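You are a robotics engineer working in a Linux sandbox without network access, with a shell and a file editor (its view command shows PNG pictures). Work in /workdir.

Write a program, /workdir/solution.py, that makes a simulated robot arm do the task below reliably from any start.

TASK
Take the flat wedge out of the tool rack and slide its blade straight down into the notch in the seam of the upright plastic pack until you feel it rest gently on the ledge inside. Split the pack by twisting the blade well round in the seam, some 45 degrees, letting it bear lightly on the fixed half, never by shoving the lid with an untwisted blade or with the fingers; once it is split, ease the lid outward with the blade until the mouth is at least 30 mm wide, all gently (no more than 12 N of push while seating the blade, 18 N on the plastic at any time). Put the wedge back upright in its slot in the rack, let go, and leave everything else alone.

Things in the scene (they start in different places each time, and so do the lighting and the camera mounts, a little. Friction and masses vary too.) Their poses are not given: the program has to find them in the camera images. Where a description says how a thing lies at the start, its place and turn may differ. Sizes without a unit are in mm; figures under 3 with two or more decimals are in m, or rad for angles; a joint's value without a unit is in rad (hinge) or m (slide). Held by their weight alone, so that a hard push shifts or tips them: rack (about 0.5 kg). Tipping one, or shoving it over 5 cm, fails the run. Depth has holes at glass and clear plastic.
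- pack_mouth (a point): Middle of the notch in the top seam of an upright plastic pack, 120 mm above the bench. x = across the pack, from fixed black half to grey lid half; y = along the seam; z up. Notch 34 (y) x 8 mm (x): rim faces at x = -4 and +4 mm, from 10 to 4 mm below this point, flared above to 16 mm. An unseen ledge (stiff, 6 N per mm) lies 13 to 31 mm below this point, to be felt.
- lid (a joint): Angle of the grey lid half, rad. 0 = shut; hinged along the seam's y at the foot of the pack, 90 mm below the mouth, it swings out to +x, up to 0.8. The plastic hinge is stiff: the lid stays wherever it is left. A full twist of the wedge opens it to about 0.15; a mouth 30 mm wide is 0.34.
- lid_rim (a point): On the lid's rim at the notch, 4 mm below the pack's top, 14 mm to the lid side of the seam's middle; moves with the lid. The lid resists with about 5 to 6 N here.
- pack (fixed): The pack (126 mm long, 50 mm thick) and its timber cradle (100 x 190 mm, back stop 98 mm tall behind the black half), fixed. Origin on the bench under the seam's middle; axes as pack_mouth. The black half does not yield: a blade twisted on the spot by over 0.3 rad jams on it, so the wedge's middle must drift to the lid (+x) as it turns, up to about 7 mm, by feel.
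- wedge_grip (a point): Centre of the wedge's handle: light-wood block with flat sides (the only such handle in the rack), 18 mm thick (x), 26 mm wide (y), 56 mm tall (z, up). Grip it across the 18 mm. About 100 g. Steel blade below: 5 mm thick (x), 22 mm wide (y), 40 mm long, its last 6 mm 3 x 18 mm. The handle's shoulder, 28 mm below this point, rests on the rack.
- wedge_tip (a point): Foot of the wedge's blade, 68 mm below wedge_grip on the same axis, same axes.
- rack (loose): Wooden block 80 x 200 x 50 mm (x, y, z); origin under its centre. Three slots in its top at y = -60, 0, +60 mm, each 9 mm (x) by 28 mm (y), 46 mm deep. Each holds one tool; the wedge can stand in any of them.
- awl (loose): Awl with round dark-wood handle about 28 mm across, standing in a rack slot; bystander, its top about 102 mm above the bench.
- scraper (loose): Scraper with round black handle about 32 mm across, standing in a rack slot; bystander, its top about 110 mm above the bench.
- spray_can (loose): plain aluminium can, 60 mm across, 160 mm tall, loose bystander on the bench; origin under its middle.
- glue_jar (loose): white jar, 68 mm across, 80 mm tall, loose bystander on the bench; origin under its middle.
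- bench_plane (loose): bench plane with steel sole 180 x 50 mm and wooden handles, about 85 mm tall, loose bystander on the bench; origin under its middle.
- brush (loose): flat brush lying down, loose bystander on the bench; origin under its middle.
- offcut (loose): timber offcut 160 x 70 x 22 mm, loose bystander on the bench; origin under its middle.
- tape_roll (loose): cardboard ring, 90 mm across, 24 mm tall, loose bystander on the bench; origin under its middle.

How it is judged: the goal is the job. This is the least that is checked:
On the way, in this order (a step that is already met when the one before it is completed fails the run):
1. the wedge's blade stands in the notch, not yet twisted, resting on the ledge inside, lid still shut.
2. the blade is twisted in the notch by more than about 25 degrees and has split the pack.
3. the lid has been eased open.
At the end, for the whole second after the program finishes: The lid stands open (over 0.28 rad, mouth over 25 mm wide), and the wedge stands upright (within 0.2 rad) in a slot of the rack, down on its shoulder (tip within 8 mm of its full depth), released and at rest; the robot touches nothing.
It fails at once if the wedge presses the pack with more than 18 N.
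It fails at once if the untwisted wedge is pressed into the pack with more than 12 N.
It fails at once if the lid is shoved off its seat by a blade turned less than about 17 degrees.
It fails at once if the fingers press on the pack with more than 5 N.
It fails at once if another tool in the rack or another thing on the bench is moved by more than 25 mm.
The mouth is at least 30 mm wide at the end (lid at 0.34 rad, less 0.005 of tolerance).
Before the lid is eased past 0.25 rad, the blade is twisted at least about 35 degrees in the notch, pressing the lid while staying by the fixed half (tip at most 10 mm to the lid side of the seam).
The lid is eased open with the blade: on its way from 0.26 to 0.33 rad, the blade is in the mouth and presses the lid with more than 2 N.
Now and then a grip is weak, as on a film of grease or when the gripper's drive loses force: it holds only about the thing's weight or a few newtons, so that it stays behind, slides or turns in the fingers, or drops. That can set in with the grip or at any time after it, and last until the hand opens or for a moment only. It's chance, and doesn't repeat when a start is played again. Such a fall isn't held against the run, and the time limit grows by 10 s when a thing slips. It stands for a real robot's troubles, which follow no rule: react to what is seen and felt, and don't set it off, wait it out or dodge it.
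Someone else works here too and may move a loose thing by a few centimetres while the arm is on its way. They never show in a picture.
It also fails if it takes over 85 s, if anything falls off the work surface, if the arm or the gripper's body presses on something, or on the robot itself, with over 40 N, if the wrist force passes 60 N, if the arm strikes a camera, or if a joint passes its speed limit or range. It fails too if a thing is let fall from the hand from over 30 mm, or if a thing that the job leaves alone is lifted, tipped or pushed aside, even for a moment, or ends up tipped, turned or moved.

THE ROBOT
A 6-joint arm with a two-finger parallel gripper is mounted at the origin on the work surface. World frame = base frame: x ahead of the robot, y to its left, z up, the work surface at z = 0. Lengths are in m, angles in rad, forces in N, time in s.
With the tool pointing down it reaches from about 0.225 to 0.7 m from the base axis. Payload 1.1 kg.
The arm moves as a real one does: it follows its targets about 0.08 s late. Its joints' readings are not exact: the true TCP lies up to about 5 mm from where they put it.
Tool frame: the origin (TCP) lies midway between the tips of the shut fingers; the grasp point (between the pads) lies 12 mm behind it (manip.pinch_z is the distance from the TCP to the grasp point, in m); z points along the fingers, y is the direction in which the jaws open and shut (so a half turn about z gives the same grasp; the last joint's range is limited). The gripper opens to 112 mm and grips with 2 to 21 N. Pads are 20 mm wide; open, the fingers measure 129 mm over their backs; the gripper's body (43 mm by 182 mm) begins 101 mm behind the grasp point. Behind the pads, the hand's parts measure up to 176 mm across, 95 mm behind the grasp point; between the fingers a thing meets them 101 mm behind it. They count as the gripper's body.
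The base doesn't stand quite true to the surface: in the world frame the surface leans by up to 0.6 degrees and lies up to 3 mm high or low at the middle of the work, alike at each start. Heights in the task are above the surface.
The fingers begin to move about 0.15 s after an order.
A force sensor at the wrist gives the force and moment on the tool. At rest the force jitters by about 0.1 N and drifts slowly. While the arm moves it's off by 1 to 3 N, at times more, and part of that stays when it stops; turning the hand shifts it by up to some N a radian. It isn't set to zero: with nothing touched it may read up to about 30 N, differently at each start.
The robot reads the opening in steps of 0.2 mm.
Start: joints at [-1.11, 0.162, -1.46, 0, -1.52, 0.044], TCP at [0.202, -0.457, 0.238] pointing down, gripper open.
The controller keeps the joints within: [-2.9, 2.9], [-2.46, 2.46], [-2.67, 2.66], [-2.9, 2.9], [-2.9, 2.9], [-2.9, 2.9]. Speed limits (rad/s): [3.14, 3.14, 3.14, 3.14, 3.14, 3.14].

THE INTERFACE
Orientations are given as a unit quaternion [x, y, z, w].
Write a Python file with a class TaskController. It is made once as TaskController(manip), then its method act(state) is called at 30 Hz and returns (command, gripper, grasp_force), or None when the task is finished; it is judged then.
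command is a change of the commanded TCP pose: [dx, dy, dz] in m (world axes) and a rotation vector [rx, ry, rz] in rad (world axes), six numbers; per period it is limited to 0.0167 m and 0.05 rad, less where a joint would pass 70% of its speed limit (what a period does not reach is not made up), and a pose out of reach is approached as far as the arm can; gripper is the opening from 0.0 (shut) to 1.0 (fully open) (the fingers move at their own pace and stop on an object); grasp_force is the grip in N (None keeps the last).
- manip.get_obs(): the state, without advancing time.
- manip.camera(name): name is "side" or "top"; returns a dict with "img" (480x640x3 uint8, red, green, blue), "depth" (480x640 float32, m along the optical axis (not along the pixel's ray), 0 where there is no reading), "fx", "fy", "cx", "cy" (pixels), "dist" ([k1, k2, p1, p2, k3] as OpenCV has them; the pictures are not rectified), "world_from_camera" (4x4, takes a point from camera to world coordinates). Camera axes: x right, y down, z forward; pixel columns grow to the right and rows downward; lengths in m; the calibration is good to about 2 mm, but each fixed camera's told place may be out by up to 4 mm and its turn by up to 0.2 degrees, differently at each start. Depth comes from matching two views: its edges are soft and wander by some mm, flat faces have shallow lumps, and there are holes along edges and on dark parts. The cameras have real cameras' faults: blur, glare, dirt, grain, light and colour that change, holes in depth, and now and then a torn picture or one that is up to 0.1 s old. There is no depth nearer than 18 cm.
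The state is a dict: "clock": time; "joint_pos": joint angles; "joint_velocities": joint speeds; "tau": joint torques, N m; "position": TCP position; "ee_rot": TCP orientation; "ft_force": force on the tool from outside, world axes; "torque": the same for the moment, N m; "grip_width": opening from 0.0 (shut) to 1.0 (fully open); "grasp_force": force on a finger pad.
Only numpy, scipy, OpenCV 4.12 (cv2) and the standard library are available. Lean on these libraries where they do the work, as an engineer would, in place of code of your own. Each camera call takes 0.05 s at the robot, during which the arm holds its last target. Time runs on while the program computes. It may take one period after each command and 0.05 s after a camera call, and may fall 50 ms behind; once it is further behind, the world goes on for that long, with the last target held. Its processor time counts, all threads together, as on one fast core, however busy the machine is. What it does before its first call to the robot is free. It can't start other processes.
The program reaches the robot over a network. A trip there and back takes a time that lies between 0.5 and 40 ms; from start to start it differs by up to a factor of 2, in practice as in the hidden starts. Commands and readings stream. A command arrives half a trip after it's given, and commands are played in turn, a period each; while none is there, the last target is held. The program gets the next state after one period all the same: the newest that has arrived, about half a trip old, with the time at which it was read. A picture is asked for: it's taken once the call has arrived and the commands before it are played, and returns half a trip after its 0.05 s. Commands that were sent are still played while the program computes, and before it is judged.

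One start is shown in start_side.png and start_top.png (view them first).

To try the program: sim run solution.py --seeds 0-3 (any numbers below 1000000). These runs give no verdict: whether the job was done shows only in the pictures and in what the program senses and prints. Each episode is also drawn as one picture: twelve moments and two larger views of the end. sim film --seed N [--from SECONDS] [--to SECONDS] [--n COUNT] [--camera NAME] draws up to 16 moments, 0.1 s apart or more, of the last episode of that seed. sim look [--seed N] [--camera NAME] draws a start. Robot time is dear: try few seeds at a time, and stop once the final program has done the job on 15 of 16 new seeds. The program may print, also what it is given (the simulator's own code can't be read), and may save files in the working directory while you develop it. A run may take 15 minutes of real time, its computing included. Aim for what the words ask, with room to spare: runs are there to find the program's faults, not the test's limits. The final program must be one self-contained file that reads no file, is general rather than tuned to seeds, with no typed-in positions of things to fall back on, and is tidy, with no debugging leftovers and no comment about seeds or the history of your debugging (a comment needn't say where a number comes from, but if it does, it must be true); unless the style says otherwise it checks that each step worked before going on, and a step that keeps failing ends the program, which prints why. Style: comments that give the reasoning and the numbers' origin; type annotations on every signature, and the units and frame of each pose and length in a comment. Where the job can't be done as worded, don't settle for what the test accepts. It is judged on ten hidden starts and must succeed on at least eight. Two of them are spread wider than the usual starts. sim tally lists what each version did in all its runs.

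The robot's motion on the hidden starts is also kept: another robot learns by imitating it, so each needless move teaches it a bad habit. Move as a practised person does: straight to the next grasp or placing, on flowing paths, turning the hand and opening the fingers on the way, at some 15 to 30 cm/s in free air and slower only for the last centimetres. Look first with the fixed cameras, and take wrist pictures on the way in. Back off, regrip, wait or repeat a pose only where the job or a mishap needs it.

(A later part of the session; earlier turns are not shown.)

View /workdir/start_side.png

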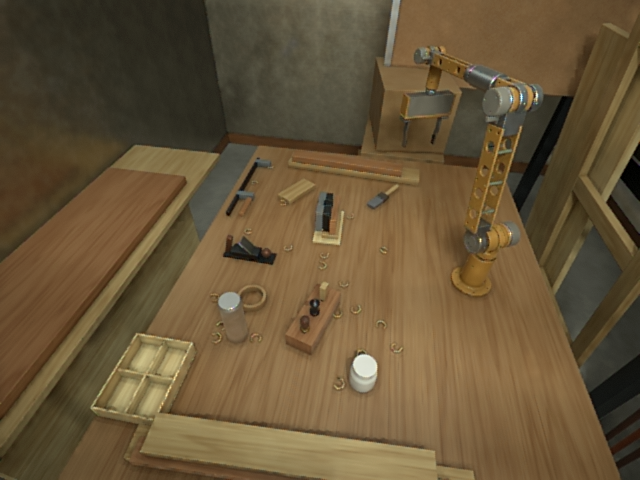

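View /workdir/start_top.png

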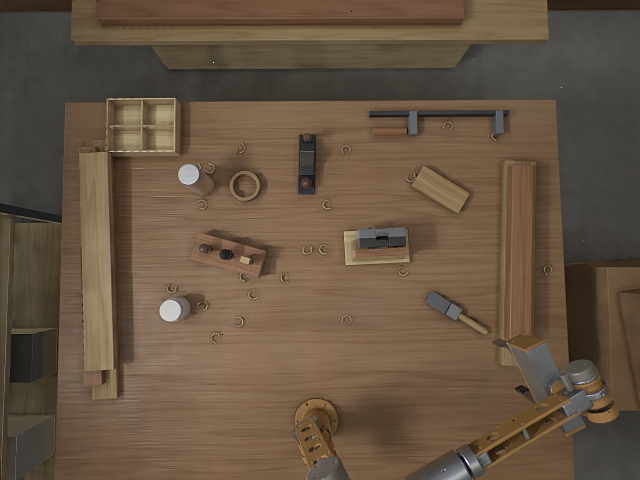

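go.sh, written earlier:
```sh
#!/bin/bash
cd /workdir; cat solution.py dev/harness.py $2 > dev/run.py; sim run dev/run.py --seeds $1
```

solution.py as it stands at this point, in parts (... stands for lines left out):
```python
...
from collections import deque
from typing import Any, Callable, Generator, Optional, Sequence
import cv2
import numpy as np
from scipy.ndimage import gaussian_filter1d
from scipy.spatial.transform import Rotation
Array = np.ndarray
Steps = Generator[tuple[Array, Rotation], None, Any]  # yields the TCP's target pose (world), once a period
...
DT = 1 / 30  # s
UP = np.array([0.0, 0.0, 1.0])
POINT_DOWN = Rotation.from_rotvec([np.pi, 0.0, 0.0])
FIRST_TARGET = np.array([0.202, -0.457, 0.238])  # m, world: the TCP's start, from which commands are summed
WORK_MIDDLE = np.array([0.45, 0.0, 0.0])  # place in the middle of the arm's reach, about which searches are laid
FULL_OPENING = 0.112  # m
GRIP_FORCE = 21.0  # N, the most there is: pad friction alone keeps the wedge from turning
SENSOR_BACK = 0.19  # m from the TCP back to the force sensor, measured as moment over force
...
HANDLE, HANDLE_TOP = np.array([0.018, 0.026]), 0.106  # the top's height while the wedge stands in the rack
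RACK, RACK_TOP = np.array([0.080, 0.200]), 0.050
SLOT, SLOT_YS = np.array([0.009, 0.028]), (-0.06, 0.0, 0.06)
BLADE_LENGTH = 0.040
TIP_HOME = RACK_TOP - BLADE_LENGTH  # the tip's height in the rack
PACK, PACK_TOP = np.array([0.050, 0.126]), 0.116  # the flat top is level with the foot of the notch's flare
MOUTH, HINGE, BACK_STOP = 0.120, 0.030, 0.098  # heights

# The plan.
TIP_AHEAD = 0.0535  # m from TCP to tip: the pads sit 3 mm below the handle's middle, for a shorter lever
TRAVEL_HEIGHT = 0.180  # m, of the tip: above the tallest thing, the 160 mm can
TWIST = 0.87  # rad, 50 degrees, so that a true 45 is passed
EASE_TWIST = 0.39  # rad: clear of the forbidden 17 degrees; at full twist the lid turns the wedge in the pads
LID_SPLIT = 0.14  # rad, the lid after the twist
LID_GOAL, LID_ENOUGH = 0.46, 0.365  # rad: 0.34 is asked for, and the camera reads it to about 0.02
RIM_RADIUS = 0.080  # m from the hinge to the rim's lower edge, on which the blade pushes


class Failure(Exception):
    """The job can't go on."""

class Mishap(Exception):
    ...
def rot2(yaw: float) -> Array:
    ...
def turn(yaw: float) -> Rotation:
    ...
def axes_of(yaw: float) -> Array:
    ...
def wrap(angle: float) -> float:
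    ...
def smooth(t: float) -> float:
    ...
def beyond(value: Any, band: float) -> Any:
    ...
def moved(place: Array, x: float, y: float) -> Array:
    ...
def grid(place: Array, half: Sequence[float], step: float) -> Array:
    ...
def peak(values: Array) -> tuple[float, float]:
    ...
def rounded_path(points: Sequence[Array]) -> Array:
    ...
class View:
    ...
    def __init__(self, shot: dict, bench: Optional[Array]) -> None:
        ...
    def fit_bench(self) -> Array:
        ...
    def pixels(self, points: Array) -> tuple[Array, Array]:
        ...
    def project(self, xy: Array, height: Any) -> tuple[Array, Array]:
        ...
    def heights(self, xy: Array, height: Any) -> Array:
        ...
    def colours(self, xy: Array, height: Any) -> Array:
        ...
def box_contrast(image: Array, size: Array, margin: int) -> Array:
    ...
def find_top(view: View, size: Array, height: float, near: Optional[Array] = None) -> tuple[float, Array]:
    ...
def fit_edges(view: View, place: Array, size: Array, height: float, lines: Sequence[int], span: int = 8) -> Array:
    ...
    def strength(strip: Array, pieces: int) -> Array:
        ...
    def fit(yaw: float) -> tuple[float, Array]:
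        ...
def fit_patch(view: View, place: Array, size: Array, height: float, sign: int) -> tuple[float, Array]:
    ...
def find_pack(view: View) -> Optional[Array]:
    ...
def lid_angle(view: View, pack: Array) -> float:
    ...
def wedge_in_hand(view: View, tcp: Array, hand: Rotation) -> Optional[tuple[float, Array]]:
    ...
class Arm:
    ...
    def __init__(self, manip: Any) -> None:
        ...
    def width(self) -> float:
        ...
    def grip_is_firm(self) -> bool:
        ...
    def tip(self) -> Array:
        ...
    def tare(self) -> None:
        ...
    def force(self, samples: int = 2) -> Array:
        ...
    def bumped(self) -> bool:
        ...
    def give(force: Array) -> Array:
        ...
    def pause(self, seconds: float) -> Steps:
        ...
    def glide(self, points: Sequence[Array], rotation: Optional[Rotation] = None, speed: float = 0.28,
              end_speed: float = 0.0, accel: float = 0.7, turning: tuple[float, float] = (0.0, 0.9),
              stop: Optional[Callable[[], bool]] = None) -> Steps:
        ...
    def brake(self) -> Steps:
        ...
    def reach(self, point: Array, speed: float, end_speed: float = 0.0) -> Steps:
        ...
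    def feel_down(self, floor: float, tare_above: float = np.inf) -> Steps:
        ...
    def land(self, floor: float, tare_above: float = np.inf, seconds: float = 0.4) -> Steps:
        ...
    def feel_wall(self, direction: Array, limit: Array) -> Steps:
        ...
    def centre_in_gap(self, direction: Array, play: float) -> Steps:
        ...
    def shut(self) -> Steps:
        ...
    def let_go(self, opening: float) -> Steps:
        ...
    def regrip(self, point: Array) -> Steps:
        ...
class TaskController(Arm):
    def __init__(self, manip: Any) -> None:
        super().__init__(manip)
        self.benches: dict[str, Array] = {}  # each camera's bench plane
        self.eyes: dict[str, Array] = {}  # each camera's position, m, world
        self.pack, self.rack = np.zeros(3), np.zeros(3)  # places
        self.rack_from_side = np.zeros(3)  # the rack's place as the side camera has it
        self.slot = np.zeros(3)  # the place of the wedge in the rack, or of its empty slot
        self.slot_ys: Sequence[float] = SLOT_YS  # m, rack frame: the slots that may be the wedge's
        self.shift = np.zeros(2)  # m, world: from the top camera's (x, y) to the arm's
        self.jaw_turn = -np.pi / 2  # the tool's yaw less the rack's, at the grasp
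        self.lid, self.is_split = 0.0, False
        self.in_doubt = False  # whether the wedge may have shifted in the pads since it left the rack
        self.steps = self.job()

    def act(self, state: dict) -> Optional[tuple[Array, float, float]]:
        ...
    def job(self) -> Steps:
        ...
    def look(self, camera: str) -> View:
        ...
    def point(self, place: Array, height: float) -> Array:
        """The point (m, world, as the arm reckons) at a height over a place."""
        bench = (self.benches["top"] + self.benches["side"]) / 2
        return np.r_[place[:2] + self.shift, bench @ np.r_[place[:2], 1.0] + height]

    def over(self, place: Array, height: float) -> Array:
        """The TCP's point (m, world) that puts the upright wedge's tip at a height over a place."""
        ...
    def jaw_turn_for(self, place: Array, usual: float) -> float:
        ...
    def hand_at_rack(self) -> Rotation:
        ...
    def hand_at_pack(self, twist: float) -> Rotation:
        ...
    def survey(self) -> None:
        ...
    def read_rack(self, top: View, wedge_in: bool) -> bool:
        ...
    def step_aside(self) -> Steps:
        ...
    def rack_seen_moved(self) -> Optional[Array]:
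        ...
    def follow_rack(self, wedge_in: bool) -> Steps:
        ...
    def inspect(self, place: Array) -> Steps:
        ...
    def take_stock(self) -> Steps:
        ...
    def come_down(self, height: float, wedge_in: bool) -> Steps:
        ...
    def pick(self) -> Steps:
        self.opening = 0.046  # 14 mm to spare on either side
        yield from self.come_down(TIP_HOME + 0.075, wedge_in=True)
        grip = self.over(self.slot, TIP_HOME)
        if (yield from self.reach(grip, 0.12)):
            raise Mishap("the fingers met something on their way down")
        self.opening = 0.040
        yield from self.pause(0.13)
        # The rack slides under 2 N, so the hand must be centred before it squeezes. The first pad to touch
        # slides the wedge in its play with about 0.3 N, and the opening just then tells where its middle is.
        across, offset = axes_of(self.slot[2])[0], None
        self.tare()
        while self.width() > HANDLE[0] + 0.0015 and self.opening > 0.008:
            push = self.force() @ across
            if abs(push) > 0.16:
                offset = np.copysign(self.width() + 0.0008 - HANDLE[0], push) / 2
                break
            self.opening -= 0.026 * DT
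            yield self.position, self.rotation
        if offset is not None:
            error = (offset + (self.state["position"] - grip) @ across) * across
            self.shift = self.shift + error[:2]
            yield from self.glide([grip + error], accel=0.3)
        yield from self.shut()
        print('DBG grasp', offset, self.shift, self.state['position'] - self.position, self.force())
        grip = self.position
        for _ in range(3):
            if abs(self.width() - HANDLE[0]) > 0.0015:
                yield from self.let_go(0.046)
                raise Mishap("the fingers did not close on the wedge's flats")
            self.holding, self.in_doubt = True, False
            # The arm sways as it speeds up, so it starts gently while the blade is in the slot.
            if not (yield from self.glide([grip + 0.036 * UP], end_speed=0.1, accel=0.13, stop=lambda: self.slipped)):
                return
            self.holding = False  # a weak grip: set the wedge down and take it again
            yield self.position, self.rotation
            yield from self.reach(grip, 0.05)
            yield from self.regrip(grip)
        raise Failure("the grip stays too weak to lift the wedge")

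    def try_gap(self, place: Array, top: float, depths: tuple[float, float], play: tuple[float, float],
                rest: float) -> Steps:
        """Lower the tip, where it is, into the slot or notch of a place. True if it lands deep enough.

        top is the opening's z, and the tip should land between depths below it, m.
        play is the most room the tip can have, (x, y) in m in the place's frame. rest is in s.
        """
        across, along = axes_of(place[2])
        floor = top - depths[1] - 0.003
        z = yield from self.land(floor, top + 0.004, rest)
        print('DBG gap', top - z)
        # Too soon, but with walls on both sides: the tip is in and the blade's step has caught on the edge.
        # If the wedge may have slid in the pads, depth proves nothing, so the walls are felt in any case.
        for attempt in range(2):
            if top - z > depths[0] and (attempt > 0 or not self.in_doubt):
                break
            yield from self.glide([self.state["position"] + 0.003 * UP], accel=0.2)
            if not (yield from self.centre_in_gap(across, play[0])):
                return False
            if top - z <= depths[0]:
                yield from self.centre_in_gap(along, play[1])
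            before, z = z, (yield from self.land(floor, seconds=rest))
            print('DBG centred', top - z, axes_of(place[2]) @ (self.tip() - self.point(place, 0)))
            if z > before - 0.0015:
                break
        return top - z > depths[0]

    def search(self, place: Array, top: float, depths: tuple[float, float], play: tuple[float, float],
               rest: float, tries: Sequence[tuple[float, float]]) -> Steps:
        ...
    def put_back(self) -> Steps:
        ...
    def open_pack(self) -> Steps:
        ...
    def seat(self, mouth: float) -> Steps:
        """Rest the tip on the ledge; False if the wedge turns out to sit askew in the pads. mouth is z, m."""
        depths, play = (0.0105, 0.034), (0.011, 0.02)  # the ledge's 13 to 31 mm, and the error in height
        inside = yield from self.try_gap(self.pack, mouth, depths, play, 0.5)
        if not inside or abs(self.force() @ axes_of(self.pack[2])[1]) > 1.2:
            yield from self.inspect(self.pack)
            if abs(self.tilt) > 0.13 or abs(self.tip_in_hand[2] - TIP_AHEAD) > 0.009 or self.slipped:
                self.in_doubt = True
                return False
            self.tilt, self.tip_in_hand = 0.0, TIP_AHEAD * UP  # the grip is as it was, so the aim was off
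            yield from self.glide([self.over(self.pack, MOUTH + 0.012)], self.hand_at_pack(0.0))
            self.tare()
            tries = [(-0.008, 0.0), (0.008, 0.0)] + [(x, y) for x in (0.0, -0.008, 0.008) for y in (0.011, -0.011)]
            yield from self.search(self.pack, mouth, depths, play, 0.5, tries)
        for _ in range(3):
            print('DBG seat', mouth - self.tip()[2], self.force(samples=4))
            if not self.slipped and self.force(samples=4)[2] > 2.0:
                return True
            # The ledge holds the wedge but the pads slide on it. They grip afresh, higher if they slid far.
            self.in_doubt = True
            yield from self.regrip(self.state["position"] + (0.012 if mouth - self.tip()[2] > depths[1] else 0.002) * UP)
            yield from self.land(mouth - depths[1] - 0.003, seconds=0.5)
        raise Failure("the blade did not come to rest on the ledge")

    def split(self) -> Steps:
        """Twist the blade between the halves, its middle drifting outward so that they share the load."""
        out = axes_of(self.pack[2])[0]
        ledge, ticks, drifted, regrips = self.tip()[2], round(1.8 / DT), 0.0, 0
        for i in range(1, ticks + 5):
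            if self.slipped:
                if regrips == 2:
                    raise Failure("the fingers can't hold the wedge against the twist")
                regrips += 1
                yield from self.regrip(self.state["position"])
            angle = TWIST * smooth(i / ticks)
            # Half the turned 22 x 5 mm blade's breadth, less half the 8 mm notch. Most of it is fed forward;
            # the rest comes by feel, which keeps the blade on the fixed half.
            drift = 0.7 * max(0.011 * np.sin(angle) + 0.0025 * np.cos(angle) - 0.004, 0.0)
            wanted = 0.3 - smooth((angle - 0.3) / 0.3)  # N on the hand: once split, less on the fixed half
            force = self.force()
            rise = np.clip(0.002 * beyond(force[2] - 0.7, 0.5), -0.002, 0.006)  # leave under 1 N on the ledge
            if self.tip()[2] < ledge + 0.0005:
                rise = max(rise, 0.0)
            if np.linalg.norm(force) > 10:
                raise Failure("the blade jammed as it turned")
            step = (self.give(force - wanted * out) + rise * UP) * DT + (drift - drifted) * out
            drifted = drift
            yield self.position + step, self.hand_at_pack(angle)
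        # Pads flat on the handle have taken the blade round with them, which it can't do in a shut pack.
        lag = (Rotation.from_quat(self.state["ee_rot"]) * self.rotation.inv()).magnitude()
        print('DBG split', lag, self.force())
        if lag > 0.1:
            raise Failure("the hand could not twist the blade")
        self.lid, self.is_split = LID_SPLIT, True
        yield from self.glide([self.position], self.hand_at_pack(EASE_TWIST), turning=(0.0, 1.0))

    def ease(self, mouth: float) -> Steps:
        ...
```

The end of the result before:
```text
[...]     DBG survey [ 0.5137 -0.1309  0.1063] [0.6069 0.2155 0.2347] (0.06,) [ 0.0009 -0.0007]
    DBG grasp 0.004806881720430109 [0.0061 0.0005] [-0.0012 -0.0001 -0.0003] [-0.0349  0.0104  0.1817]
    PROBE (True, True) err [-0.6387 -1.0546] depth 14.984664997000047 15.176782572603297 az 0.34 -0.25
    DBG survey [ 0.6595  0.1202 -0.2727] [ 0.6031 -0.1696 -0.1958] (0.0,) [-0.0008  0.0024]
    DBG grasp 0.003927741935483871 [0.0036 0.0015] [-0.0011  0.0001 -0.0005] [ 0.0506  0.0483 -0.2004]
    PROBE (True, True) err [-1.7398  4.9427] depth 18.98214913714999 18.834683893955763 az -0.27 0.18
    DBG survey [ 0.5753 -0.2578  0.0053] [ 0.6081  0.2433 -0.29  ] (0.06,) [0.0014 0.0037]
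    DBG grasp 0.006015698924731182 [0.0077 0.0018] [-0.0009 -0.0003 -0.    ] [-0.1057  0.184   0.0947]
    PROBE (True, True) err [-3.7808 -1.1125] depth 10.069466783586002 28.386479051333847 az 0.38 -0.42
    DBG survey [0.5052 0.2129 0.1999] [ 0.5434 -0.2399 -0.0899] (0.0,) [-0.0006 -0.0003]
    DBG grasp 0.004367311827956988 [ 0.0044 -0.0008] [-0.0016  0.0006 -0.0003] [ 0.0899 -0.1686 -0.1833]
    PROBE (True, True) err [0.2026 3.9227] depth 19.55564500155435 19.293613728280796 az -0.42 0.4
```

```bash
cd /workdir; python3 - <<'E'
s=open('solution.py').read()
def rep(a,b,n=1):
    global s
    assert s.count(a)==n,(a,s.count(a))
    s=s.replace(a,b)
rep("        self.shift = np.zeros(2)  # m, world: from the top camera's (x, y) to the arm's\n",
"""        self.shift = np.zeros(2)  # m, world: the top camera's likely error in (x, y)
        self.reach_error = np.zeros(2)  # m, outward from the base and across: the error felt at the grasp
""")
rep('''        """The point (m, world, as the arm reckons) at a height over a place."""
''','''        """The point (m, world, as the arm reckons) at a height over a place.

        The error felt at the grasp is mostly the arm's own: probing the notch showed it to turn with the base.
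        """
        xy = place[:2] + self.shift + rot2(np.arctan2(place[1], place[0])) @ self.reach_error
''')
rep("np.r_[place[:2] + self.shift, bench","np.r_[xy, bench")
rep("            self.shift = self.shift + error[:2]\n","            self.reach_error = self.reach_error + rot2(-np.arctan2(grip[1], grip[0])) @ error[:2]\n")
rep("offset, self.shift,","offset, self.reach_error,")
rep("        return top - z > depths[0]\n","        return top - z > depths[0] - 0.004  # centred, so only the error in height can have made it seem short\n")
rep("depths, play = (0.0105, 0.034), (0.011, 0.02)  # the ledge's 13 to 31 mm, and the error in height","""# The ledge is 13 to 31 mm down. The blade's step lands on the rim at 10 mm, and heights err by 1 or 2 mm.
        depths, play = (0.013, 0.034), (0.011, 0.02)""")
rep("LID_GOAL, LID_ENOUGH = 0.46, 0.365","LID_GOAL, LID_ENOUGH = 0.48, 0.365")
rep("wanted = 0.3 - smooth","wanted = 0.3 - 0.6 * smooth")
open('solution.py','w').write(s)
E
(dev/go.sh 21-21; dev/go.sh 24-24; dev/go.sh 26-29 )| grep -v -e drawn -e read_rack -e printed -e 'DBG side'; sed -n '/^class Arm/,$p' solution.py
```

```text
seed 21: ran (23.61 s, 0.07 s of it while the program computed)
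  peaks (forces smoothed over 0.04 s; joint_speed as a share of its limit): {'wrist_N': 7.5, 'joint_speed': 0.39}
    DBG survey [ 0.5988  0.2025 -0.2886] [ 0.5853 -0.1825 -0.2699] (0.06,) [-0.0041  0.0004]
    DBG grasp 0.005136559139784945 [0.0058 0.0002] [-0.0015  0.0004 -0.0001] [0.0081 0.0463 0.1055]
    DBG gap 0.02631710353835369
    DBG seat 0.02631710353835369 [-0.0308  0.0235  3.1236]
    DBG split 0.011403889587879296 [-3.4452  0.1939  2.0348]
    DBG eased 0.0275 0.0272 [0.0293 0.0093 0.002 ] [-6.5578  1.3668 -0.2753]
    DBG gap 0.04005327340677822
    DBG lid 0.44718163707530273
    log 27 end 22.1
1 run
seed 24: ran (25.73 s)
  peaks (forces smoothed over 0.04 s; joint_speed as a share of its limit): {'wrist_N': 7.52, 'joint_speed': 0.39}
    DBG survey [ 0.5753 -0.2578  0.0053] [ 0.6081  0.2433 -0.29  ] (0.06,) [0.0014 0.0037]
    DBG grasp 0.006455268817204303 [ 0.0055 -0.0044] [-0.0013 -0.0005  0.0001] [-0.0605  0.1827  0.4631]
    DBG gap 0.028163187034233733
    DBG seat 0.028163187034233733 [0.0514 0.1213 2.931 ]
    DBG split 0.009761468894789956 [-2.6502  0.2217  1.1343]
    DBG eased 0.0277 0.0272 [ 0.0303  0.0058 -0.0003] [-7.7529 -0.5622 -1.1597]
    DBG gap 0.03978734564812589
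    DBG lid 0.4612835483925508
    log 28 end 24.3
1 run
seed 26: ran (22.66 s, 0.07 s of it while the program computed)
  peaks (forces smoothed over 0.04 s; joint_speed as a share of its limit): {'wrist_N': 7.26, 'joint_speed': 0.39}
    DBG survey [0.517  0.1323 0.1457] [ 0.5777 -0.212  -0.234 ] (0.0,) [0.0011 0.0016]
    DBG grasp 0.006455268817204303 [0.007  0.0008] [-0.0016  0.0005  0.0001] [0.1378 0.0277 0.0137]
    DBG gap 0.015018634698170871
    DBG seat 0.015018634698170871 [ 0.1066 -0.2774  2.5   ]
    DBG split 0.009280577090970956 [-2.4492 -0.4657  1.497 ]
    DBG eased 0.0283 0.0272 [ 0.0295  0.0035 -0.0098] [-5.7936 -1.0723  1.0267]
    DBG gap 0.03981869930844093
    DBG lid 0.4568317870698521
    log 30 end 21.2
seed 27: ran (24.77 s, 0.07 s of it while the program computed)
  peaks (forces smoothed over 0.04 s; joint_speed as a share of its limit): {'wrist_N': 7.38, 'joint_speed': 0.4}
    DBG survey [ 0.6109 -0.1999 -0.1234] [ 0.5533  0.252  -0.2127] (0.0,) [-0.0032  0.0023]
    DBG grasp 0.0026090322580645166 [ 0.0026 -0.0019] [-0.0015  0.0003  0.0005] [-0.0544  0.1407  2.3304]
    DBG gap 0.020121084605376413
    DBG seat 0.020121084605376413 [ 0.5328 -0.0116  3.0172]
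    DBG split 0.004963435481969694 [0.287  0.736  0.0498]
    DBG eased 0.0272 0.0272 [ 0.0295  0.0078 -0.0036] [-6.509   0.5108  0.0496]
    DBG gap 0.03951264271258364
    DBG lid 0.4088977458087744
    log 31 end 23.3
seed 28: ran (81.53 s, 0.14 s of it while the program computed)
  peaks (forces smoothed over 0.04 s; joint_speed as a share of its limit): {'wrist_N': 2.87, 'joint_speed': 0.42}
    DBG survey [ 0.5256  0.2133 -0.3241] [ 0.5181 -0.2353  0.3262] (-0.06,) [-0.0004  0.0016]
    DBG grasp None [0. 0.] [0.0007 0.0002 0.0005] [ 0.1462 -0.1119  0.1873]
    DBG gap -0.0004909871192613352
    DBG in hand 0.55 0.07 [0.0113 0.     0.0686] -0.0024566929133858265
    DBG in hand 0.58 0.07 [0.0115 0.     0.0584] -0.0014351145038167944
    DBG gap 0.005495380995694271
    DBG gap 0.04491775178276975
    DBG centred 0.045536811476171384 [ 0.0032 -0.0081]
    DBG stock 0.0 0.10817050565620678 0.0011609873418576269
    DBG grasp None [0. 0.] [0.0007 0.0002 0.0005] [ 0.1127 -0.045  -0.3193]
    DBG gap -0.0005974109543404466
    DBG in hand 0.51 0.01 [0.0085 0.     0.0669] -0.001854166666666667
    DBG in hand 0.52 0.01 [0.0058 0.     0.0589] 0.0008033472803347279
    DBG gap 0.044911131773894754
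    DBG centred 0.04494305063214057 [ 0.0038 -0.0017]
    DBG stock 0.0 0.10491993257667986 0.003538635503234011
    DBG grasp 0.0012903225806451622 [0.0013 0.0012] [-0.001  -0.0005  0.0004] [-0.4418 -0.9291  2.7631]
    DBG gap -0.0004313999544650754
    DBG in hand 0.51 0.13 [0.0137 0.     0.0662] -0.0030567010309278347
    DBG in hand 0.56 0.04 [0.0093 0.     0.0547] -0.001152
    DBG gap 0.001548115576001978
    log 32 end 80.0
seed 29: ran (22.03 s, 0.07 s of it while the program computed)
  peaks (forces smoothed over 0.04 s; joint_speed as a share of its limit): {'wrist_N': 7.34, 'joint_speed': 0.39}
    DBG survey [ 0.4772  0.1549 -0.1697] [ 0.5011 -0.1226 -0.0799] (0.06,) [-0.0012  0.0017]
    DBG grasp 0.002169462365591398 [0.0028 0.0004] [-0.0019  0.0001  0.0001] [ 0.0764 -0.2232  2.4156]
    DBG gap 0.014458274515205566
    DBG seat 0.014458274515205566 [0.4539 0.0798 3.4502]
    DBG split 0.007548810685841493 [-0.3157  0.1648 -0.7161]
    DBG eased 0.0272 0.0272 [ 0.0289  0.0061 -0.0107] [-6.0784  0.5933  1.0941]
    DBG gap 0.039850084329162795
    DBG lid 0.42212341513689
    log 29 end 20.6
4 run
class Arm:
    """Senses and motions. A motion is a generator that yields one target pose a period."""

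    def __init__(self, manip: Any) -> None:
        self.manip = manip
        self.state: dict = {}
        self.wrenches: deque = deque(maxlen=10)  # the latest forces and moments, world axes
        self.zero = np.zeros(6)  # their reading with nothing touched
        self.position, self.rotation = FIRST_TARGET.copy(), POINT_DOWN  # the TCP's target, world
        self.velocity = np.zeros(3)  # m/s, world, of that target
        self.opening = FULL_OPENING  # m, as commanded
        self.holding = False
        self.slipped = False  # whether this grip has been weak at any time
        self.tilt, self.tip_in_hand = 0.0, TIP_AHEAD * UP  # the wedge's turn about the tool's y; m, tool frame

    def width(self) -> float:
        """The opening as read, m."""
        return self.state["grip_width"] * FULL_OPENING

    def grip_is_firm(self) -> bool:
        """False if the pads press less than ordered, or aren't flat on an 18 mm handle.

        A sound grip was measured to read within 1 N of the order, so any more is a warning.
        """
        return self.state["grasp_force"] > GRIP_FORCE - 1.3 and abs(self.width() - HANDLE[0]) < 0.0015

    def tip(self) -> Array:
        """Where the joints' readings put the wedge's tip, m, world."""
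        return self.state["position"] + Rotation.from_quat(self.state["ee_rot"]).apply(self.tip_in_hand)

    def tare(self) -> None:
        self.zero = np.mean(list(self.wrenches)[-4:], 0)

    def force(self, samples: int = 2) -> Array:
        """The force (N, world) on the wedge's tip, or on the pads if nothing is held.

        Its level part is taken from the moment, which was measured to be far less noisy in motion.
        """
        _, _, fz, mx, my, _ = np.mean(list(self.wrenches)[-samples:], 0) - self.zero
        x, y, z = self.rotation.apply(SENSOR_BACK * UP + self.holding * self.tip_in_hand)  # m, from the sensor
        return np.array([(x * fz + my) / z, (y * fz - mx) / z, fz])

    def bumped(self) -> bool:
        """A force well above what free motion makes the sensor read."""
        force = self.force()
        return force[2] > 6.0 or np.linalg.norm(force[:2]) > 2.5

    @staticmethod
    def give(force: Array) -> Array:
        """A level velocity (m/s, world) that yields to a force. The arm is soft, about 1 N/mm."""
        return np.r_[np.clip(0.005 * beyond(force[:2], 0.25), -0.012, 0.012), 0.0]

    def pause(self, seconds: float) -> Steps:
        for _ in range(round(seconds / DT)):
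            yield self.position, self.rotation

    def glide(self, points: Sequence[Array], rotation: Optional[Rotation] = None, speed: float = 0.28,
              end_speed: float = 0.0, accel: float = 0.7, turning: tuple[float, float] = (0.0, 0.9),
              stop: Optional[Callable[[], bool]] = None) -> Steps:
        """Flow past TCP points (m, world), turning during a share of the time. True if stop() cut it short."""
        path = rounded_path([self.position, *points])
        ds = max(float(np.linalg.norm(np.diff(path, axis=0), axis=1).mean()), 1e-8)
        bend = np.r_[0, np.linalg.norm(np.diff(path, 2, axis=0), axis=1) / ds ** 2, 0]
        # Squared speeds: limited by the bends, then by speeding up from the start and slowing to the end.
        squared = np.minimum(speed ** 2, 0.9 / (bend + 1e-6))
        squared[0], squared[-1] = self.velocity @ self.velocity, end_speed ** 2
        ramp = 2 * accel * ds * np.arange(len(path))
        squared = np.minimum.accumulate(squared - ramp) + ramp
        v = np.sqrt(np.maximum(np.minimum.accumulate((squared + ramp)[::-1])[::-1] - ramp, 0))
        times = np.r_[0, np.cumsum(2 * ds / (v[1:] + v[:-1]))]
        start = self.rotation
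        spin = np.zeros(3) if rotation is None else (rotation * start.inv()).as_rotvec()
        turn_time = 1.5 * np.linalg.norm(spin) / 1.3 / (turning[1] - turning[0])  # at most 1.3 rad/s
        ticks = int(np.ceil(max(times[-1], turn_time) / DT))
        for t in np.arange(1, ticks + 1) / ticks:
            if stop is not None and stop():
                return True
            share = smooth((t - turning[0]) / (turning[1] - turning[0]))
            yield (np.array([np.interp(t * times[-1], times, axis) for axis in path.T]),
                   Rotation.from_rotvec(share * spin) * start)
        return False

    def brake(self) -> Steps:
        """Slow down smoothly, so as not to shake a loose wedge out."""
        ticks = int(np.linalg.norm(self.velocity) / 0.7 / DT) + 1
        for velocity in np.linspace(self.velocity, np.zeros(3), ticks + 1)[1:]:
            yield self.position + velocity * DT, self.rotation

    def reach(self, point: Array, speed: float, end_speed: float = 0.0) -> Steps:
        """Go straight to a TCP point (m, world) near things. True if it bumped into one and stopped."""
        if not (yield from self.glide([point], speed=speed, end_speed=end_speed, accel=0.35, stop=self.bumped)):
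            return False
        # The target's lead on the arm would turn into force, so it is taken back.
        stuck = self.state["position"].copy()
        for _ in range(3):
            yield stuck, self.rotation
        return True

    def feel_down(self, floor: float, tare_above: float = np.inf) -> Steps:
        """Lower the wedge, yielding sideways, until it lands (True) or its tip is at z = floor (False).

        Above z = tare_above the zero follows the reading, since fast motion leaves an offset behind.
        """
        for _ in range(round(8 / DT)):
            if self.tip()[2] <= floor:
                return False
            force = self.force()
            velocity = -0.023 * UP  # m/s: a landing then peaks at about 5 N
            if self.tip()[2] > tare_above:
                if force[2] > 3.5:
                    break
                self.zero = np.mean(list(self.wrenches)[:7], 0)
            else:
                # The second test is for a weak grip, which passes on little more than the wedge's weight.
                if force[2] > 2.0 or self.force(samples=8)[2] > 1.25:
                    break
                velocity = velocity * np.clip(1.3 - np.linalg.norm(force[:2]) / 1.5, 0.25, 1.0) + self.give(force)
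            yield self.position + velocity * DT, self.rotation
        yield np.r_[self.position[:2], self.state["position"][2] - 0.0005], self.rotation
        return True

    def land(self, floor: float, tare_above: float = np.inf, seconds: float = 0.4) -> Steps:
        """Feel down and, on landing, rest with 3 N for a while. Returns the tip's z, m."""
        for _ in range(6):
            if not (yield from self.feel_down(floor, tare_above)):
                break
            tare_above, first = np.inf, self.tip()[2]
            for _ in range(round(seconds / DT)):
                force = self.force()
                rise = np.clip(0.002 * (force[2] - 3.0), -0.006, 0.008)
                yield self.position + (self.give(force) + rise * UP) * DT, self.rotation
            if self.force(samples=4)[2] > 1.0 and (first - self.tip()[2] < 0.002 or np.linalg.norm(force[:2]) < 0.4):
                break  # else it was noise, or the blade is sliding down a slope
        return self.tip()[2]

    def feel_wall(self, direction: Array, limit: Array) -> Steps:
        """Slide along a level direction until 0.7 N is felt (True) or the TCP has passed the point limit."""
        for _ in range(round(3 / DT)):
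            if self.force() @ direction < -0.7:
                return True
            if (self.state["position"] - limit) @ direction > 0:
                break
            yield self.position + 0.016 * DT * direction, self.rotation
        return False

    def centre_in_gap(self, direction: Array, play: float) -> Steps:
        """Go to the middle between two walls up to play m apart; False, and back, if they aren't there."""
        start = self.state["position"].copy()
        walls = [start]
        for way in (-direction, direction):
            if not (yield from self.feel_wall(way, walls[-1] + play * way)):
                break
            walls.append(self.state["position"].copy())
        found = len(walls) == 3
        middle = (walls[1] + walls[2]) / 2 if found else start
        yield from self.glide([self.position + ((middle - self.position) @ direction) * direction], accel=0.2)
        return found

    def shut(self) -> Steps:
        """Close the last few mm gently, then squeeze."""
        while self.opening > HANDLE[0] - 0.004:
            self.opening -= 0.04 * DT
            yield self.position, self.rotation
        self.opening = 0.0
        for _ in range(round(0.6 / DT)):
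            if self.grip_is_firm():
                break
            yield self.position, self.rotation
        self.slipped = False

    def let_go(self, opening: float) -> Steps:
        """Open to so many m; returns once the pads are clear of the handle."""
        clear = min(opening - 0.001, self.width() + 0.008)
        self.holding, self.opening = False, opening
        self.tilt, self.tip_in_hand = 0.0, TIP_AHEAD * UP
        for _ in range(round(1 / DT)):
            if self.width() > clear:
                break
            yield self.position, self.rotation

    def regrip(self, point: Array) -> Steps:
        """With the wedge standing on something, open a little and grip afresh with the TCP at a point (m, world)."""
        yield from self.let_go(0.028)
        yield from self.glide([point], accel=0.2)
        yield from self.pause(0.2)
        self.tare()
        self.zero[2] -= 1.0  # N, the wedge's weight, which the hand is about to carry again
        yield from self.shut()
        self.holding = True


# ---------------------------------------------------------------- the job

class TaskController(Arm):
    def __init__(self, manip: Any) -> None:
        super().__init__(manip)
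        self.benches: dict[str, Array] = {}  # each camera's bench plane
        self.eyes: dict[str, Array] = {}  # each camera's position, m, world
        self.pack, self.rack = np.zeros(3), np.zeros(3)  # places
< truncated lines 282-444 >
...ause(0.3)
        for _ in range(3):
            seen = wedge_in_hand(self.look("side"), self.state["position"], self.rotation)
            if seen is not None:
                self.tilt, self.tip_in_hand = seen
                return

    def take_stock(self) -> Steps:
        """After a mishap, see how lid and wedge stand. True if the wedge is right down in the rack."""
        yield from self.let_go(0.046)
        yield from self.step_aside()
        for _ in range(3):
            top = self.look("top")
            if self.read_rack(top, wedge_in=True):
                break
        else:
            raise Failure("the wedge is no longer in the fingers, nor standing in the rack")
        self.lid = lid_angle(top, self.pack)
        self.rack_from_side = find_top(self.look("side"), RACK, RACK_TOP, self.rack)[1]
        # A wedge that is stuck part way stands too high, or leans so that its top is off the slot.
        height = np.nanmedian(top.heights(grid(self.slot, (0.003, 0.006), 0.001), HANDLE_TOP))
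        off = np.linalg.norm((self.slot - moved(self.rack, 0, self.slot_ys[0]))[:2])
        print('DBG stock', self.lid, height, off)
        return off < 0.009 and not height > HANDLE_TOP + 0.005

    # ---- at the rack

    def come_down(self, height: float, wedge_in: bool) -> Steps:
        """Travel to the slot and down to where the tip is, or would be, at a height; checks the rack."""
        high, end = self.over(self.slot, TRAVEL_HEIGHT)[2], self.over(self.slot, height)
        route = [end]
        if np.linalg.norm((end - self.position)[:2]) > 0.03 or self.position[2] > high - 0.03:
            route.insert(0, np.r_[end[:2], high - (0.0 if self.holding else 0.025)])
            if self.position[2] < high - 0.03:
                route.insert(0, np.r_[self.position[:2], high])
        yield from self.glide(route, self.hand_at_rack(), end_speed=0.09 if len(route) > 1 else 0.0,
                              turning=(0.25 if len(route) > 2 else 0.0, 0.85))
        if (yield from self.follow_rack(wedge_in)):
            end = self.over(self.slot, height)
            yield from self.glide([np.r_[end[:2], self.position[2]], end], self.hand_at_rack(), end_speed=0.03)
        self.tare()

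    def pick(self) -> Steps:
        self.opening = 0.046  # 14 mm to spare on either side
        yield from self.come_down(TIP_HOME + 0.075, wedge_in=True)
        grip = self.over(self.slot, TIP_HOME)
        if (yield from self.reach(grip, 0.12)):
            raise Mishap("the fingers met something on their way down")
        self.opening = 0.040
        yield from self.pause(0.13)
        # The rack slides under 2 N, so the hand must be centred before it squeezes. The first pad to touch
        # slides the wedge in its play with about 0.3 N, and the opening just then tells where its middle is.
        across, offset = axes_of(self.slot[2])[0], None
        self.tare()
        while self.width() > HANDLE[0] + 0.0015 and self.opening > 0.008:
            push = self.force() @ across
            if abs(push) > 0.16:
                offset = np.copysign(self.width() + 0.0008 - HANDLE[0], push) / 2
                break
            self.opening -= 0.026 * DT
            yield self.position, self.rotation
        if offset is not None:
            error = (offset + (self.state["position"] - grip) @ across) * across
            self.reach_error = self.reach_error + rot2(-np.arctan2(grip[1], grip[0])) @ error[:2]
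            yield from self.glide([grip + error], accel=0.3)
        yield from self.shut()
        print('DBG grasp', offset, self.reach_error, self.state['position'] - self.position, self.force())
        grip = self.position
        for _ in range(3):
            if abs(self.width() - HANDLE[0]) > 0.0015:
                yield from self.let_go(0.046)
                raise Mishap("the fingers did not close on the wedge's flats")
            self.holding, self.in_doubt = True, False
            # The arm sways as it speeds up, so it starts gently while the blade is in the slot.
            if not (yield from self.glide([grip + 0.036 * UP], end_speed=0.1, accel=0.13, stop=lambda: self.slipped)):
                return
            self.holding = False  # a weak grip: set the wedge down and take it again
            yield self.position, self.rotation
            yield from self.reach(grip, 0.05)
            yield from self.regrip(grip)
        raise Failure("the grip stays too weak to lift the wedge")

    def try_gap(self, place: Array, top: float, depths: tuple[float, float], play: tuple[float, float],
                rest: float) -> Steps:
        """Lower the tip, where it is, into the slot or notch of a place. True if it lands deep enough.

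        top is the opening's z, and the tip should land between depths below it, m.
        play is the most room the tip can have, (x, y) in m in the place's frame. rest is in s.
        """
        across, along = axes_of(place[2])
        floor = top - depths[1] - 0.003
        z = yield from self.land(floor, top + 0.004, rest)
        print('DBG gap', top - z)
        # Too soon, but with walls on both sides: the tip is in and the blade's step has caught on the edge.
        # If the wedge may have slid in the pads, depth proves nothing, so the walls are felt in any case.
        for attempt in range(2):
            if top - z > depths[0] and (attempt > 0 or not self.in_doubt):
                break
            yield from self.glide([self.state["position"] + 0.003 * UP], accel=0.2)
            if not (yield from self.centre_in_gap(across, play[0])):
                return False
            if top - z <= depths[0]:
                yield from self.centre_in_gap(along, play[1])
            before, z = z, (yield from self.land(floor, seconds=rest))
            print('DBG centred', top - z, axes_of(place[2]) @ (self.tip() - self.point(place, 0)))
            if z > before - 0.0015:
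                break
        return top - z > depths[0] - 0.004  # centred, so only the error in height can have made it seem short

    def search(self, place: Array, top: float, depths: tuple[float, float], play: tuple[float, float],
               rest: float, tries: Sequence[tuple[float, float]]) -> Steps:
        """After a miss, try_gap at offsets (x, y in m, the place's frame) until one lets the blade in."""
        for offset in tries:
            lifted = self.state["position"] + (max(top - self.tip()[2], 0.0) + 0.004) * UP
            yield from self.glide([lifted, np.r_[self.over(moved(place, *offset), 0.0)[:2], lifted[2]]], accel=0.3)
            if (yield from self.try_gap(place, top, depths, play, rest)):
                return
        raise Failure("the blade found no way in")

    def put_back(self) -> Steps:
        """Stand the wedge in its slot and rise. True if its shoulder was felt to land just where it should."""
        self.read_rack(self.look("top"), wedge_in=False)
        inspected, play = False, (0.008, 0.014)
        for _ in range(3):
            if self.in_doubt and not inspected:
                yield from self.inspect(self.slot)
                inspected = True
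            slack = 0.012 if inspected else 0.003  # m: the camera tells the tip's height less well than the grasp
            depths = (BLADE_LENGTH - slack, BLADE_LENGTH + slack)
            yield from self.come_down(RACK_TOP + 0.045, wedge_in=False)
            yield from self.reach(self.over(self.slot, RACK_TOP + 0.009 + slack), 0.09, end_speed=0.02)
            top = self.point(self.slot, RACK_TOP)[2]
            inside = yield from self.try_gap(self.slot, top, depths, play, 0.1)
            if inside:
                break
            if self.rack_seen_moved() is None:
                if inspected:
                    break
                self.in_doubt = True
        if not inside:  # it is least sure along the slot, so the search runs that way first
            tries = [(0.0, y) for y in (-0.008, 0.008, -0.016, 0.016)]
            tries += [(x, y) for y in (0.0, -0.008, 0.008) for x in (0.0045, -0.0045)]
            yield from self.search(self.slot, top, depths, play, 0.1, tries)
        sure = not self.in_doubt and top - self.tip()[2] < depths[1]
        if not sure:  # loose pads guide it while it settles by its own weight
            yield from self.let_go(0.022)
            yield from self.pause(0.4)
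        yield from self.let_go(0.040)
        yield from self.glide([self.position + 0.08 * UP], speed=0.2, accel=0.5)
        return sure

    # ---- at the pack

    def open_pack(self) -> Steps:
        """Seat, split and ease. Leaves off if the wedge slips, for it is best gripped afresh in the rack."""
        # A pack that is split already is entered with the blade turned, in the middle of the wider gap.
        twist = EASE_TWIST if self.is_split else 0.0
        place = moved(self.pack, self.lid * RIM_RADIUS / 2 if self.is_split else 0.0, 0.0)
        high = self.over(place, TRAVEL_HEIGHT + 0.01)
        route = [np.r_[self.position[:2], high[2]], high, self.over(place, MOUTH + 0.018)]
        if (yield from self.glide(route, self.hand_at_pack(twist), end_speed=0.02, turning=(0.15, 0.85),
                                  stop=lambda: self.slipped)):
            yield from self.brake()
            return
        self.tare()
        mouth = self.point(self.pack, MOUTH)[2]
        if self.is_split:
            yield from self.feel_down(mouth - 0.024, mouth + 0.004)
        elif (yield from self.seat(mouth)):
            yield from self.split()
        else:
            return
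        yield from self.ease(mouth)

    def seat(self, mouth: float) -> Steps:
        """Rest the tip on the ledge; False if the wedge turns out to sit askew in the pads. mouth is z, m."""
        # The ledge is 13 to 31 mm down. The blade's step lands on the rim at 10 mm, and heights err by 1 or 2 mm.
        depths, play = (0.013, 0.034), (0.011, 0.02)
        inside = yield from self.try_gap(self.pack, mouth, depths, play, 0.5)
        if not inside or abs(self.force() @ axes_of(self.pack[2])[1]) > 1.2:
            yield from self.inspect(self.pack)
            if abs(self.tilt) > 0.13 or abs(self.tip_in_hand[2] - TIP_AHEAD) > 0.009 or self.slipped:
                self.in_doubt = True
                return False
            self.tilt, self.tip_in_hand = 0.0, TIP_AHEAD * UP  # the grip is as it was, so the aim was off
            yield from self.glide([self.over(self.pack, MOUTH + 0.012)], self.hand_at_pack(0.0))
            self.tare()
            tries = [(-0.008, 0.0), (0.008, 0.0)] + [(x, y) for x in (0.0, -0.008, 0.008) for y in (0.011, -0.011)]
            yield from self.search(self.pack, mouth, depths, play, 0.5, tries)
        for _ in range(3):
            print('DBG seat', mouth - self.tip()[2], self.force(samples=4))
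            if not self.slipped and self.force(samples=4)[2] > 2.0:
                return True
            # The ledge holds the wedge but the pads slide on it. They grip afresh, higher if they slid far.
            self.in_doubt = True
            yield from self.regrip(self.state["position"] + (0.012 if mouth - self.tip()[2] > depths[1] else 0.002) * UP)
            yield from self.land(mouth - depths[1] - 0.003, seconds=0.5)
        raise Failure("the blade did not come to rest on the ledge")

    def split(self) -> Steps:
        """Twist the blade between the halves, its middle drifting outward so that they share the load."""
        out = axes_of(self.pack[2])[0]
        ledge, ticks, drifted, regrips = self.tip()[2], round(1.8 / DT), 0.0, 0
        for i in range(1, ticks + 5):
            if self.slipped:
                if regrips == 2:
                    raise Failure("the fingers can't hold the wedge against the twist")
                regrips += 1
                yield from self.regrip(self.state["position"])
            angle = TWIST * smooth(i / ticks)
            # Half the turned 22 x 5 mm blade's breadth, less half the 8 mm notch. Most of it is fed forward;
            # the rest comes by feel, which keeps the blade on the fixed half.
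            drift = 0.7 * max(0.011 * np.sin(angle) + 0.0025 * np.cos(angle) - 0.004, 0.0)
            wanted = 0.3 - 0.6 * smooth((angle - 0.3) / 0.3)  # N on the hand: once split, less on the fixed half
            force = self.force()
            rise = np.clip(0.002 * beyond(force[2] - 0.7, 0.5), -0.002, 0.006)  # leave under 1 N on the ledge
            if self.tip()[2] < ledge + 0.0005:
                rise = max(rise, 0.0)
            if np.linalg.norm(force) > 10:
                raise Failure("the blade jammed as it turned")
            step = (self.give(force - wanted * out) + rise * UP) * DT + (drift - drifted) * out
            drifted = drift
            yield self.position + step, self.hand_at_pack(angle)
        # Pads flat on the handle have taken the blade round with them, which it can't do in a shut pack.
        lag = (Rotation.from_quat(self.state["ee_rot"]) * self.rotation.inv()).magnitude()
        print('DBG split', lag, self.force())
        if lag > 0.1:
            raise Failure("the hand could not twist the blade")
        self.lid, self.is_split = LID_SPLIT, True
        yield from self.glide([self.position], self.hand_at_pack(EASE_TWIST), turning=(0.0, 1.0))

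    def ease(self, mouth: float) -> Steps:
        """Push the lid outward with the blade, then unload it. mouth is z, m."""
        out, along = axes_of(self.pack[2])
        needed = (LID_GOAL - self.lid) * RIM_RADIUS  # m of travel with the lid's resistance on the blade
        start = furthest = self.tip()
        depth = min(start[2], mouth - 0.025)  # the rim sinks 20 mm below the mouth as it swings
        pushed = 0.0
        for i in range(round(5 / DT)):
            force, tip = self.force(), self.tip()
            if (tip - furthest) @ out > 0:
                pushed += (tip - furthest) @ out * (force @ out < -3.5)
                furthest = tip
            if pushed > needed or (tip - start) @ out > needed + 0.018 or np.linalg.norm(force) > 12:
                break
            if self.slipped:  # it can't be set down safely in the open pack, so it is retaken at the rack
                break
            # Sliding a little along the rim makes friction cancel part of the load on the blade's edge.
            slide = 0.005 if force @ out < -2 and (tip - start) @ along < 0.008 else 0.0
            rise = np.clip(max(3 * (depth - tip[2]), 0.004 * (force[2] - 3.0)), -0.01, 0.01)  # over the ledge
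            velocity = 0.018 * smooth((i + 1) / 6) * out + slide * along + rise * UP
            yield self.position + velocity * DT, self.rotation
        print('DBG eased %.4f %.4f' % (pushed, needed), turn(-self.pack[2]).apply(self.tip() - start), self.force())
        self.lid += pushed / RIM_RADIUS
        self.in_doubt |= bool(pushed < needed)
        yield from self.glide([self.state["position"] - 0.003 * out + 0.003 * UP], speed=0.04, end_speed=0.03)
```

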